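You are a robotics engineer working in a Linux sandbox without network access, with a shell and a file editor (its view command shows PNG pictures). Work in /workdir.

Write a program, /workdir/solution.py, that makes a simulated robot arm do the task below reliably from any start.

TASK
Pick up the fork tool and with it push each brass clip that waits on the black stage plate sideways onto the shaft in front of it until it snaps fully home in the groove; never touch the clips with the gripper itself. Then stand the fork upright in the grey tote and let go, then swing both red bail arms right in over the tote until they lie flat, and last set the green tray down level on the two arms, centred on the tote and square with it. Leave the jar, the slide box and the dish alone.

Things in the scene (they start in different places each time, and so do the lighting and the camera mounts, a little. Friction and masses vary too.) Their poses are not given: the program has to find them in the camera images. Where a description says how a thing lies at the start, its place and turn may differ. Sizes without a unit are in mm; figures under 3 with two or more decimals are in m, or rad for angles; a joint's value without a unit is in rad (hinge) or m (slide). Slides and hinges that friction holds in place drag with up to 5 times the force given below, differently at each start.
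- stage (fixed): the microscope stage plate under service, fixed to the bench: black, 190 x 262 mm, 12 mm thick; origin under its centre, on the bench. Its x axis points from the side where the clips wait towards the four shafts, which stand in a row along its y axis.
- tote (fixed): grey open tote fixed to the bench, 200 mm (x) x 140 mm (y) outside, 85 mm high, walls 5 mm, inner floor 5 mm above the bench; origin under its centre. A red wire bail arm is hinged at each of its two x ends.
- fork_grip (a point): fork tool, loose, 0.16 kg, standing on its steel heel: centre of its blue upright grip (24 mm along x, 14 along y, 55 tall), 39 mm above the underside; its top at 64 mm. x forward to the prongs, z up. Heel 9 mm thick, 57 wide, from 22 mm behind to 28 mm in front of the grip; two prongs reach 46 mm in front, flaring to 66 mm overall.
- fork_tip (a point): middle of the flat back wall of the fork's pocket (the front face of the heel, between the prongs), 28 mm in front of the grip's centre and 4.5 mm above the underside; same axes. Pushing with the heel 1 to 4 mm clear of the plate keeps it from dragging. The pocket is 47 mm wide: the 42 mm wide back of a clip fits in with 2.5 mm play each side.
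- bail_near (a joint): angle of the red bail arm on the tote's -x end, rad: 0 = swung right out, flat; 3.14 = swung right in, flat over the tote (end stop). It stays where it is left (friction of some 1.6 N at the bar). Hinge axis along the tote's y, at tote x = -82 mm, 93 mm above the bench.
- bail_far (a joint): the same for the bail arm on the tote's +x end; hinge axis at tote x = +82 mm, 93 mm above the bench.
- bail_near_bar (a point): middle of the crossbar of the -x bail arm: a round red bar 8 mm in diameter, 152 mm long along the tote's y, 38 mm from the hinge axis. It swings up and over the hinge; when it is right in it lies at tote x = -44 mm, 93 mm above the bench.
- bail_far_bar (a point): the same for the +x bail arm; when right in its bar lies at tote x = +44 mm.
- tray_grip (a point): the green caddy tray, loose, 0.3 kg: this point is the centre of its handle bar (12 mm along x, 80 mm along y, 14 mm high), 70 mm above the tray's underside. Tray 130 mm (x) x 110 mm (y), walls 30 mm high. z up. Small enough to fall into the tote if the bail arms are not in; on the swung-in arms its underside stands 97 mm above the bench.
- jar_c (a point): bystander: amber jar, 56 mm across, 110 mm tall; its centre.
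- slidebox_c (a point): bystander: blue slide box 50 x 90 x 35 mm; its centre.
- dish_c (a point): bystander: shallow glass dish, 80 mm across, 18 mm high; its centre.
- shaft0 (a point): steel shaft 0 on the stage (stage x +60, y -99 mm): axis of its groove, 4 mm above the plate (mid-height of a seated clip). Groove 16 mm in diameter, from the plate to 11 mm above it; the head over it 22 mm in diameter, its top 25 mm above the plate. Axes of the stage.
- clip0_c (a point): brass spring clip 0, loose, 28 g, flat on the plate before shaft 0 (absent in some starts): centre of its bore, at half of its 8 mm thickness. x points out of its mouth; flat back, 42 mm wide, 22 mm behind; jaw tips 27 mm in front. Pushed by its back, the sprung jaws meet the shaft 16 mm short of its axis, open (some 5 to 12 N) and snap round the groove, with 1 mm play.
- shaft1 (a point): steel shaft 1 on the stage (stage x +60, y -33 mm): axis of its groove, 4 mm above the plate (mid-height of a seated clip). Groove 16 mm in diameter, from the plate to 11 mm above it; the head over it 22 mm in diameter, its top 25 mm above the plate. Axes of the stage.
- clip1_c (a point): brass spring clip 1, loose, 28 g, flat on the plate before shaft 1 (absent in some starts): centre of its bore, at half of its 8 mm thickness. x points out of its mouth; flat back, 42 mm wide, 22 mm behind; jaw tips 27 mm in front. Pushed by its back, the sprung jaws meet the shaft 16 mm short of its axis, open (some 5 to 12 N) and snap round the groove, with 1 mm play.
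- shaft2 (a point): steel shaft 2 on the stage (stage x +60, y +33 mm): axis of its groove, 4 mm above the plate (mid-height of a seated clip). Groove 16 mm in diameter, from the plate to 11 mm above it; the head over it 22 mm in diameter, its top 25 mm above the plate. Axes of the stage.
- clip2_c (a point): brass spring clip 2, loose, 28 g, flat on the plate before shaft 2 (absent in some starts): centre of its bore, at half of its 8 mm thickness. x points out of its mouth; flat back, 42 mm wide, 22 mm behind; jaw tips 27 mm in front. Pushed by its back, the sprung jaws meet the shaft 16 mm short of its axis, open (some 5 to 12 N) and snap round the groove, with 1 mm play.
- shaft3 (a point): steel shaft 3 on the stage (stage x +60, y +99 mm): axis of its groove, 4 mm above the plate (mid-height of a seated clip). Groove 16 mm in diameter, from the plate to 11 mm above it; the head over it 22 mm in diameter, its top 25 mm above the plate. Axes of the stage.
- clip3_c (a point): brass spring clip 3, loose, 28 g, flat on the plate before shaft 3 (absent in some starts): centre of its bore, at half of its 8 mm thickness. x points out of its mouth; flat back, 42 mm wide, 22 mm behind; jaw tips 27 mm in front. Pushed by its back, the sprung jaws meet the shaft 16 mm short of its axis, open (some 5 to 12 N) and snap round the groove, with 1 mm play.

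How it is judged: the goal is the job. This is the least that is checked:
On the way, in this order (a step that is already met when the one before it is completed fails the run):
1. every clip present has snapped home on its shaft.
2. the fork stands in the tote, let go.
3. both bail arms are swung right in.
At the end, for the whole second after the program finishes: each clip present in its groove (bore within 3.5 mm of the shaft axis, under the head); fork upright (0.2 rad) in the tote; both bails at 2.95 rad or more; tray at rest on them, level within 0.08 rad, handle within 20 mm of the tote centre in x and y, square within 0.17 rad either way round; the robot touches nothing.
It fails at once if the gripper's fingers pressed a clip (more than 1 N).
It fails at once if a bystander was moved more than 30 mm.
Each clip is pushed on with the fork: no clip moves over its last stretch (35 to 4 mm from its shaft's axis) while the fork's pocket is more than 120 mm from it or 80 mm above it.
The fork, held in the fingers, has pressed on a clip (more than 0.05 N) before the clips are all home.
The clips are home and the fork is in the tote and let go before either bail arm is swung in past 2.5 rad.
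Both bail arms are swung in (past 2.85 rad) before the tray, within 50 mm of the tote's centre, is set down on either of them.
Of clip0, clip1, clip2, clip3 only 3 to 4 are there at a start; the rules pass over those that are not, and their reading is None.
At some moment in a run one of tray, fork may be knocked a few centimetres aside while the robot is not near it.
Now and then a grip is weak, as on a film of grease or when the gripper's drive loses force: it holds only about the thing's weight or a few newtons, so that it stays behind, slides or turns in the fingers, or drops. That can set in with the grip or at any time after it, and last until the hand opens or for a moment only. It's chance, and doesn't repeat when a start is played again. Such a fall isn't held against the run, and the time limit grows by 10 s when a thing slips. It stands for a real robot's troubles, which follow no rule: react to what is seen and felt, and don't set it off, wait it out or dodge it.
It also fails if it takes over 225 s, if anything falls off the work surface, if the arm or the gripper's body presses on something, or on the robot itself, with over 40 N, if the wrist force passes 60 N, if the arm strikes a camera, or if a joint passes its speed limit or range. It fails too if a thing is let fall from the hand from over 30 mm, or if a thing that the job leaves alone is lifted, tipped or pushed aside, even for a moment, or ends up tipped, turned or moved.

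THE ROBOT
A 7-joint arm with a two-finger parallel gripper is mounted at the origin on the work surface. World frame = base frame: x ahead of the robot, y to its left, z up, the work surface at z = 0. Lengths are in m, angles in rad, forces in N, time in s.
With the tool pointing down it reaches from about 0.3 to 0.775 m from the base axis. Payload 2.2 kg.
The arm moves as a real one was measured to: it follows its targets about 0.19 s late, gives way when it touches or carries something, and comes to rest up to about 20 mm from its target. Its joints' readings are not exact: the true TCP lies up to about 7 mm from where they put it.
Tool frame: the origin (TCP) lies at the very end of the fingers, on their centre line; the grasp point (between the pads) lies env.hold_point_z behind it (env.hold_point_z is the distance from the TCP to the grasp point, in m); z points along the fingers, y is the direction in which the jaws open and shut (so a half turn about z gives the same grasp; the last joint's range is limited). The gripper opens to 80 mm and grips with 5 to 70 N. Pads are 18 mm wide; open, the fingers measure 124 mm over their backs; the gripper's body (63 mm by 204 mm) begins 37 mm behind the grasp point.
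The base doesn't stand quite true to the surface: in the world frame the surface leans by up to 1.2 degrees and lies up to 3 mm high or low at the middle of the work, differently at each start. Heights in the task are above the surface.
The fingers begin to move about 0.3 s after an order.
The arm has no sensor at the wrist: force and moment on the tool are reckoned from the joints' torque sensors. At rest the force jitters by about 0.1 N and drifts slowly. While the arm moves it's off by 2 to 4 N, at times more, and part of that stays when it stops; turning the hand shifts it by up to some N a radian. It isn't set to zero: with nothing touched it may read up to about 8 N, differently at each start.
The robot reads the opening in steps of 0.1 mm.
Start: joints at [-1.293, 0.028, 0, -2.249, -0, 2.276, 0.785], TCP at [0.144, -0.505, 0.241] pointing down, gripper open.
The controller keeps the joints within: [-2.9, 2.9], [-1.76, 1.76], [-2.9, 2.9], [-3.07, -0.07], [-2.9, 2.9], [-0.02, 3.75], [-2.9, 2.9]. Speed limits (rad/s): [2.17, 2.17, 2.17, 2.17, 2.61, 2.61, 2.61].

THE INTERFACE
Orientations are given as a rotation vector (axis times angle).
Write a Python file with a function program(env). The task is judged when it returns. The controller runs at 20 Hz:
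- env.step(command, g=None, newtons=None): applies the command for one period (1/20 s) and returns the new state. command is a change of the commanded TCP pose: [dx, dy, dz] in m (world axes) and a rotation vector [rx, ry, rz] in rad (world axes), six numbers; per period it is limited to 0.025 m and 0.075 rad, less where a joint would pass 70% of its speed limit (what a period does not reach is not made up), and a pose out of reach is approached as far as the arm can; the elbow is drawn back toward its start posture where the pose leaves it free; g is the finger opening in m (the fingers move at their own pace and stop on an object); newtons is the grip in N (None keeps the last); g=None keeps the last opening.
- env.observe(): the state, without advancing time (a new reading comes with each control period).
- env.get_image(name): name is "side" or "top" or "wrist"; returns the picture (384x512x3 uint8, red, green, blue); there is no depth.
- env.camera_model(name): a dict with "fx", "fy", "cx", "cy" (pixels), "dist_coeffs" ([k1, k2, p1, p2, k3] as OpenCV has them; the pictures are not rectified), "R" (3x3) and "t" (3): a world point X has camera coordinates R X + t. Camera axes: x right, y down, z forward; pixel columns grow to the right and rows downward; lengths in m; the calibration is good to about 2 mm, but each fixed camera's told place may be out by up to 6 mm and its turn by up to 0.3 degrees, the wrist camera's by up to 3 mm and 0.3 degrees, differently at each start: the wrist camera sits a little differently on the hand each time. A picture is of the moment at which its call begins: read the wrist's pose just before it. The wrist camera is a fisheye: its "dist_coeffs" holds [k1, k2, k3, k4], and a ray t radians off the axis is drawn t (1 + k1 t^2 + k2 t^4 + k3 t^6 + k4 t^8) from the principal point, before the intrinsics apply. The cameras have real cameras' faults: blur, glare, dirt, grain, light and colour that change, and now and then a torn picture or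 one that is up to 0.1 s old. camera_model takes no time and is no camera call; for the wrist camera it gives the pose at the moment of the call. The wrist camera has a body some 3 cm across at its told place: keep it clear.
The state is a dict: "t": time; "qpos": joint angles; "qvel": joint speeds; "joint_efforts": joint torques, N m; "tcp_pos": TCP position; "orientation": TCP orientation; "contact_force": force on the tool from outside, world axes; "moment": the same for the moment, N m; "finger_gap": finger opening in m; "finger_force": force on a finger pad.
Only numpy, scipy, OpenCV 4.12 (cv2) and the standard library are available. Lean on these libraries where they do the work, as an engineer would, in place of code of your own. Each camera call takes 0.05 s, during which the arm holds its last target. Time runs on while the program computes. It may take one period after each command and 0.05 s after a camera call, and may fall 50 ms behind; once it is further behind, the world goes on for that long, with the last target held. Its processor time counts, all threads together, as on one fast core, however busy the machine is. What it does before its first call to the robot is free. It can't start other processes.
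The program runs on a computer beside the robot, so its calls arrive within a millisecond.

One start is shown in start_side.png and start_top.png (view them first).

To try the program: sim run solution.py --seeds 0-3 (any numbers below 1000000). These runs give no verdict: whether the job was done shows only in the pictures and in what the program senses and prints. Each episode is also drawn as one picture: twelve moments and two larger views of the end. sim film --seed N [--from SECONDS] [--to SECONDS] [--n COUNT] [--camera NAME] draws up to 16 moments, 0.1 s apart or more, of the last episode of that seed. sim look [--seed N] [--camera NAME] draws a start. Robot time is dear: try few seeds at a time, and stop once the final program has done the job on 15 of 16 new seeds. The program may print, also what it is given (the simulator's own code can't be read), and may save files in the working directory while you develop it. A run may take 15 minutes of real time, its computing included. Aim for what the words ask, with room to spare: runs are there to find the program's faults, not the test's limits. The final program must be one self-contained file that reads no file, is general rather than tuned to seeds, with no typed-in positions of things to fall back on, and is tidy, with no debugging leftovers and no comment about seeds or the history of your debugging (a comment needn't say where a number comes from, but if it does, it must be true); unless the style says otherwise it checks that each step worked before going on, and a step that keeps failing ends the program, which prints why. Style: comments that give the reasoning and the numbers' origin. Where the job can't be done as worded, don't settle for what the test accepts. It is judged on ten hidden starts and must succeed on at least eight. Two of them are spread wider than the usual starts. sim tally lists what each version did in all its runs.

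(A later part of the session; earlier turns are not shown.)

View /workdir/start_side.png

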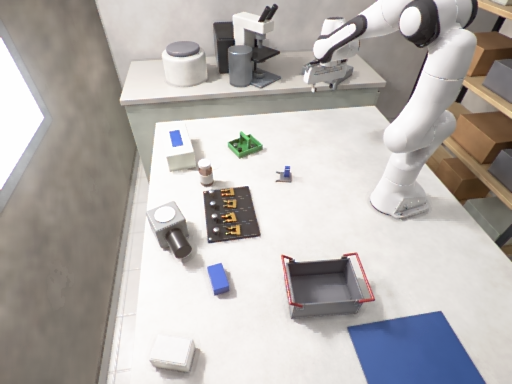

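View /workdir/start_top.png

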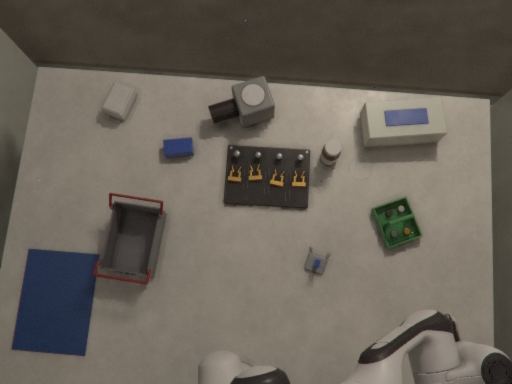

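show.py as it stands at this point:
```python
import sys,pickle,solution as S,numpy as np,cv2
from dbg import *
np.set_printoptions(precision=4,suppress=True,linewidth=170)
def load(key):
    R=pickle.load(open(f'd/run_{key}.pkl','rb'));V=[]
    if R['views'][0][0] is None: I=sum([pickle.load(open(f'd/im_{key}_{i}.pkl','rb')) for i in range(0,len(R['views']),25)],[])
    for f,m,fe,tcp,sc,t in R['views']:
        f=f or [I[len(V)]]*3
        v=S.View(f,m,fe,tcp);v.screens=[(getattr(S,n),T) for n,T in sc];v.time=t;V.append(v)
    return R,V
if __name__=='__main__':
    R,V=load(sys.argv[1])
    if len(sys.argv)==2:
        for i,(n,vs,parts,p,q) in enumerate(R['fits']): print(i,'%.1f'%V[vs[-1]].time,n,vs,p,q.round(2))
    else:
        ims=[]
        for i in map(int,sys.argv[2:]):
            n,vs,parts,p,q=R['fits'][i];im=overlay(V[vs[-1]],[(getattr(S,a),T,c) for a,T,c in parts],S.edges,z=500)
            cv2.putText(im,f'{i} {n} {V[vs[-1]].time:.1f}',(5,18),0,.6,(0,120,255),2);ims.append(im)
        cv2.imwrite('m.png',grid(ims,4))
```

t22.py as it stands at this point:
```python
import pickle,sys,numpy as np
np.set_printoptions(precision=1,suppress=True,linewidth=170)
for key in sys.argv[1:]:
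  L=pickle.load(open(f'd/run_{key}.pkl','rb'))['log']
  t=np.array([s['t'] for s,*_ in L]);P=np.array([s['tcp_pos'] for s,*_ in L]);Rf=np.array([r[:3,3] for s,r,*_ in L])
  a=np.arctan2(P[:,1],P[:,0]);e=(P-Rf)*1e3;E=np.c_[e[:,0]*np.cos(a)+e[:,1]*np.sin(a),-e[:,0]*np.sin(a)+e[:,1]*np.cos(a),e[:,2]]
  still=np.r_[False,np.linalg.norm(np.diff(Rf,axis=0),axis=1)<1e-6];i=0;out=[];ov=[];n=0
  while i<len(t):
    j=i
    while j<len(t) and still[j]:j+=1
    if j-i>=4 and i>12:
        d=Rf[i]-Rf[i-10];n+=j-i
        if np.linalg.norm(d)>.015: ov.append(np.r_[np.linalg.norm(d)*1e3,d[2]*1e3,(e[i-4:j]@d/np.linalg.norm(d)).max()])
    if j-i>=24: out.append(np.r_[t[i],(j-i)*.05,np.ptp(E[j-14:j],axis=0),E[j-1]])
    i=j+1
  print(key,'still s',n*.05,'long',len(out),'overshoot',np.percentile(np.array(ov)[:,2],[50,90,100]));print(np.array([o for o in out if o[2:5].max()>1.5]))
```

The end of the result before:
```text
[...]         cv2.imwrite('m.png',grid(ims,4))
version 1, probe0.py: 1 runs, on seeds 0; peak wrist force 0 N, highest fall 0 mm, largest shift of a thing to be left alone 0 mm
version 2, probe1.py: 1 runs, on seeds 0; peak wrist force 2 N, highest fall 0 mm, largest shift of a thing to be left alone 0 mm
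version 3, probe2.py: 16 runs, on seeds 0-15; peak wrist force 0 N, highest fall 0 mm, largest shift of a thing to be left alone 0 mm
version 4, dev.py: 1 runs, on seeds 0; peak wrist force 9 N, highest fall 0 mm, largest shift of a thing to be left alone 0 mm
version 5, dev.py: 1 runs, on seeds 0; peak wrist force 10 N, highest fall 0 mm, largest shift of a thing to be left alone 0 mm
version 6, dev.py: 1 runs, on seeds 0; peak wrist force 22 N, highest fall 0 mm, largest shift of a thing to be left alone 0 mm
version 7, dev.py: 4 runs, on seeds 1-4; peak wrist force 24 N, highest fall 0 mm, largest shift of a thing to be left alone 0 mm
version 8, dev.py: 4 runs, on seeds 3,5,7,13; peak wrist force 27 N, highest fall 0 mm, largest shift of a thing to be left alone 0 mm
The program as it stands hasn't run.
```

```bash
cd /workdir && ls pics | tail -20; python3 show.py 317662; python3 t22.py 377160 3578 769386 317662
```

```text
film_19_0.png
film_20_0.png
film_21_0.png
film_25_1.png
film_25_2.png
film_25_3.png
film_25_4.png
film_29_13.png
film_29_3.png
film_29_5.png
film_29_7.png
film_2_0.png
look_1.png
look_2.png
look_3.png
look_4.png
look_5.png
look_6.png
look_7.png
look_8.png
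0 0.0 calibrate [0] [-0.0027  0.0004 -0.0013] [0.92]
1 5.1 measure_tote [2] [-0.0013 -0.0101  0.0023 -0.03    0.2573  0.4215] [1. 1.]
2 5.1 measure_tote [2] [-0.0012 -0.0101  0.0018 -0.03    0.2999  0.4624] [1. 1.]
3 7.1 measure_stage [3] [-0.0035 -0.0068 -0.0014  0.0326  0.0045 -0.0079] [0.9]
4 7.1 measure_stage [3] [-0.003  -0.0066 -0.001   0.0304  0.0186 -0.0085] [0.9 1. ]
5 7.1 measure_clip [3] [-0.0126 -0.0933 -0.2256] [1.]
6 7.1 measure_clip [3] [ 0.0056 -0.0271  0.141 ] [1.]
7 7.1 measure_clip [3] [-0.0127  0.0323 -0.035 ] [0.99]
8 7.1 measure_clip [3] [-0.0032  0.0944  0.0076] [1.]
9 8.8 measure_grip [4] [-0.      0.0017 -0.0004  0.9942 -0.0129  0.0222] [0.9]
10 8.8 measure_grip [4] [ 0.002  -0.0001 -0.0004  0.2425 -0.0099 -0.0016] [1.]
11 8.8 measure_grip [4] [ 0.0013 -0.0018 -0.0003 -0.5425 -0.0121 -0.0051] [1.]
12 8.8 measure_grip [4] [ 0.0008 -0.0015 -0.0006 -1.3049 -0.0098  0.0125] [0.95]
13 10.8 measure_grip [4, 5] [ 0.0015 -0.0001  0.0002 -0.0085  0.0024 -0.0012] [0.98]
14 10.8 heel_yaw [4, 5] [-0.0005 -0.0013  0.0259] [0.61]
15 10.8 measure_grip [4, 5] [-0.0001 -0.0001 -0.0002 -0.0001  0.0018 -0.0004] [0.97]
16 14.4 measure_held_fork [6] [-0.0023  0.0006  0.0018] [0.97]
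17 15.5 measure_held_fork [7] [ 0.0007 -0.0001 -0.0011] [1.]
18 19.2 measure_held_fork [8] [ 0.0005 -0.0002 -0.0013] [1.]
19 19.2 measure_clip [8] [-0.0132 -0.0904 -0.2158] [0.95]
20 19.2 heel_yaw [8] [ 0.0001  0.001  -0.0164] [0.73]
21 25.0 measure_held_fork [9] [ 0.0003 -0.0001 -0.0006] [1.]
22 25.0 measure_clip [9] [ 0.0242 -0.0959  0.0203] [0.76]
23 30.6 measure_held_fork [10] [ 0.0003 -0.0001 -0.0008] [1.]
24 30.6 measure_clip [10] [ 0.0603 -0.099   0.0096] [0.76]
25 32.4 measure_held_fork [11] [ 0.0003 -0.0002 -0.0008] [1.]
26 32.4 measure_clip [11] [ 0.0066 -0.0272  0.1416] [0.96]
27 32.4 heel_yaw [11] [-0.0003  0.0009  0.0007] [0.97]
28 36.4 measure_held_fork [12] [ 0.0007 -0.0002 -0.0018] [0.97]
29 36.4 measure_clip [12] [ 0.024  -0.0299  0.0195] [0.75]
30 41.9 measure_held_fork [13] [ 0.0003 -0.0002 -0.0007] [1.]
31 41.9 measure_clip [13] [ 0.0606 -0.034   0.0259] [0.85]
32 44.6 measure_held_fork [14] [ 0.0004 -0.0002 -0.0015] [1.]
33 44.6 measure_clip [14] [-0.0119  0.0321 -0.0342] [0.93]
34 44.6 heel_yaw [14] [-0.0008  0.001   0.0043] [0.73]
35 49.5 measure_held_fork [15] [ 0.0004 -0.0003 -0.0016] [1.]
36 49.5 measure_clip [15] [0.0253 0.0318 0.0098] [0.87]
37 54.9 measure_held_fork [16] [ 0.0006 -0.0003 -0.0016] [1.]
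38 54.9 measure_clip [16] [0.0609 0.0315 0.0227] [0.86]
39 58.2 measure_held_fork [17] [-0.0001 -0.0001 -0.0007] [1.]
40 58.2 measure_clip [17] [-0.002   0.0936  0.0047] [0.96]
41 58.2 heel_yaw [17] [-0.0008  0.0013  0.005 ] [0.72]
42 62.8 measure_held_fork [18] [-0.     -0.0001 -0.0011] [1.]
43 62.8 measure_clip [18] [0.0256 0.0955 0.0314] [0.71]
44 68.3 measure_held_fork [19] [ 0.0009 -0.0002 -0.0019] [1.]
45 68.3 measure_clip [19] [-0.0165  0.0733  0.1289] [0.32]
46 70.9 measure_held_fork [20] [ 0.0003 -0.0002 -0.0014] [1.]
47 70.9 measure_clip [20] [ 0.0607  0.1009 -0.011 ] [0.7]
48 70.9 heel_yaw [20] [-0.0003  0.0013 -0.0032] [0.75]
49 75.7 measure_held_fork [21] [-0.0032 -0.      0.0002] [0.62]
50 80.8 measure_grip [22] [-0.0014 -0.0007  0.0001  1.4748  0.0066  0.0024] [1.]
51 80.8 measure_grip [22] [-0.0009  0.0008 -0.0001  0.712   0.0003  0.0015] [1.]
52 80.8 measure_grip [22] [-0.      0.0012 -0.0001 -0.0721 -0.0002  0.0016] [1.]
53 80.8 measure_grip [22] [ 0.0008  0.0008 -0.0001 -0.8535 -0.0003 -0.0001] [1.]
54 83.9 measure_tote [23] [-0.0017 -0.0007  0.0003  0.0004  0.1965  0.4794] [1. 1.]
55 86.8 measure_tote [24] [0.     0.0023 0.001  0.0016 3.1416 0.5323] [0.94 1.  ]
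56 96.8 measure_tote [25] [ 0.0006 -0.0029 -0.0018 -0.0027  3.1337  3.1416] [0.96 0.99]
57 106.5 measure_tote [26] [-0.0011  0.0006  0.0006  0.0002  3.1698  3.1226] [1. 1.]
58 109.8 measure_tray [28] [ 0.0114 -0.0071  0.0017  0.0047  0.0073  0.0008] [0.45]
59 109.8 measure_tray [28] [ 0.0012  0.0001 -0.0035  0.0059  0.0034  0.0001] [1.]
60 112.1 measure_tray [28, 29] [ 0.0004  0.0005 -0.002   0.0018 -0.0063  0.0089] [0.97]
61 115.4 measure_tray [30] [-0.0005  0.0023  0.0026  0.0019 -0.0115  0.0016] [1.]
62 119.3 measure_tray [31] [-0.0002  0.0026  0.0037  0.0034 -0.0194 -0.0016] [1.]
63 121.3 measure_tray [32] [-0.0006  0.003   0.0036  0.0033 -0.0117  0.0006] [1.]
64 125.5 measure_tray [33] [-0.0042 -0.0079 -0.0008 -0.0673 -0.0035 -0.0044] [0.54]
65 125.5 measure_tray [33] [ 0.0011 -0.0067 -0.0015 -0.0687  0.0045 -0.0008] [0.62]
66 125.5 measure_tray [33] [-0.0025  0.0025  0.0035 -0.0642 -0.0188  0.0066] [1.]
67 125.5 measure_tray [33] [ 0.0056 -0.0141 -0.0161 -0.075   0.0278  0.0064] [0.55]
377160 still s 33.35 long 12 overshoot [1.3 3.  5.7]
[[115.5   1.6   0.1   3.1   0.2   0.2  -1.2   0.2]
 [118.5   1.2   0.1   1.9   0.4   1.1   0.9  -0.7]]
3578 still s 28.200000000000003 long 8 overshoot [1.  3.2 5.9]
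[]
769386 still s 28.25 long 10 overshoot [1.4 4.  6.2]
[[ 90.9   1.6   0.2   2.7   1.2   0.4  -0.5  -0. ]
 [ 93.6   1.6   0.3   3.5   0.3   0.1   0.8  -0.5]
 [101.9   1.6   0.5   2.8   0.5   0.1   0.4   0.6]]
317662 still s 32.1 long 11 overshoot [1.4 3.9 6. ]
[[ 88.    2.2   2.7   2.3   0.8  -0.7   0.4  -1.3]
 [110.7   1.6   0.2   3.7   0.4   1.    2.2  -0.5]]
```

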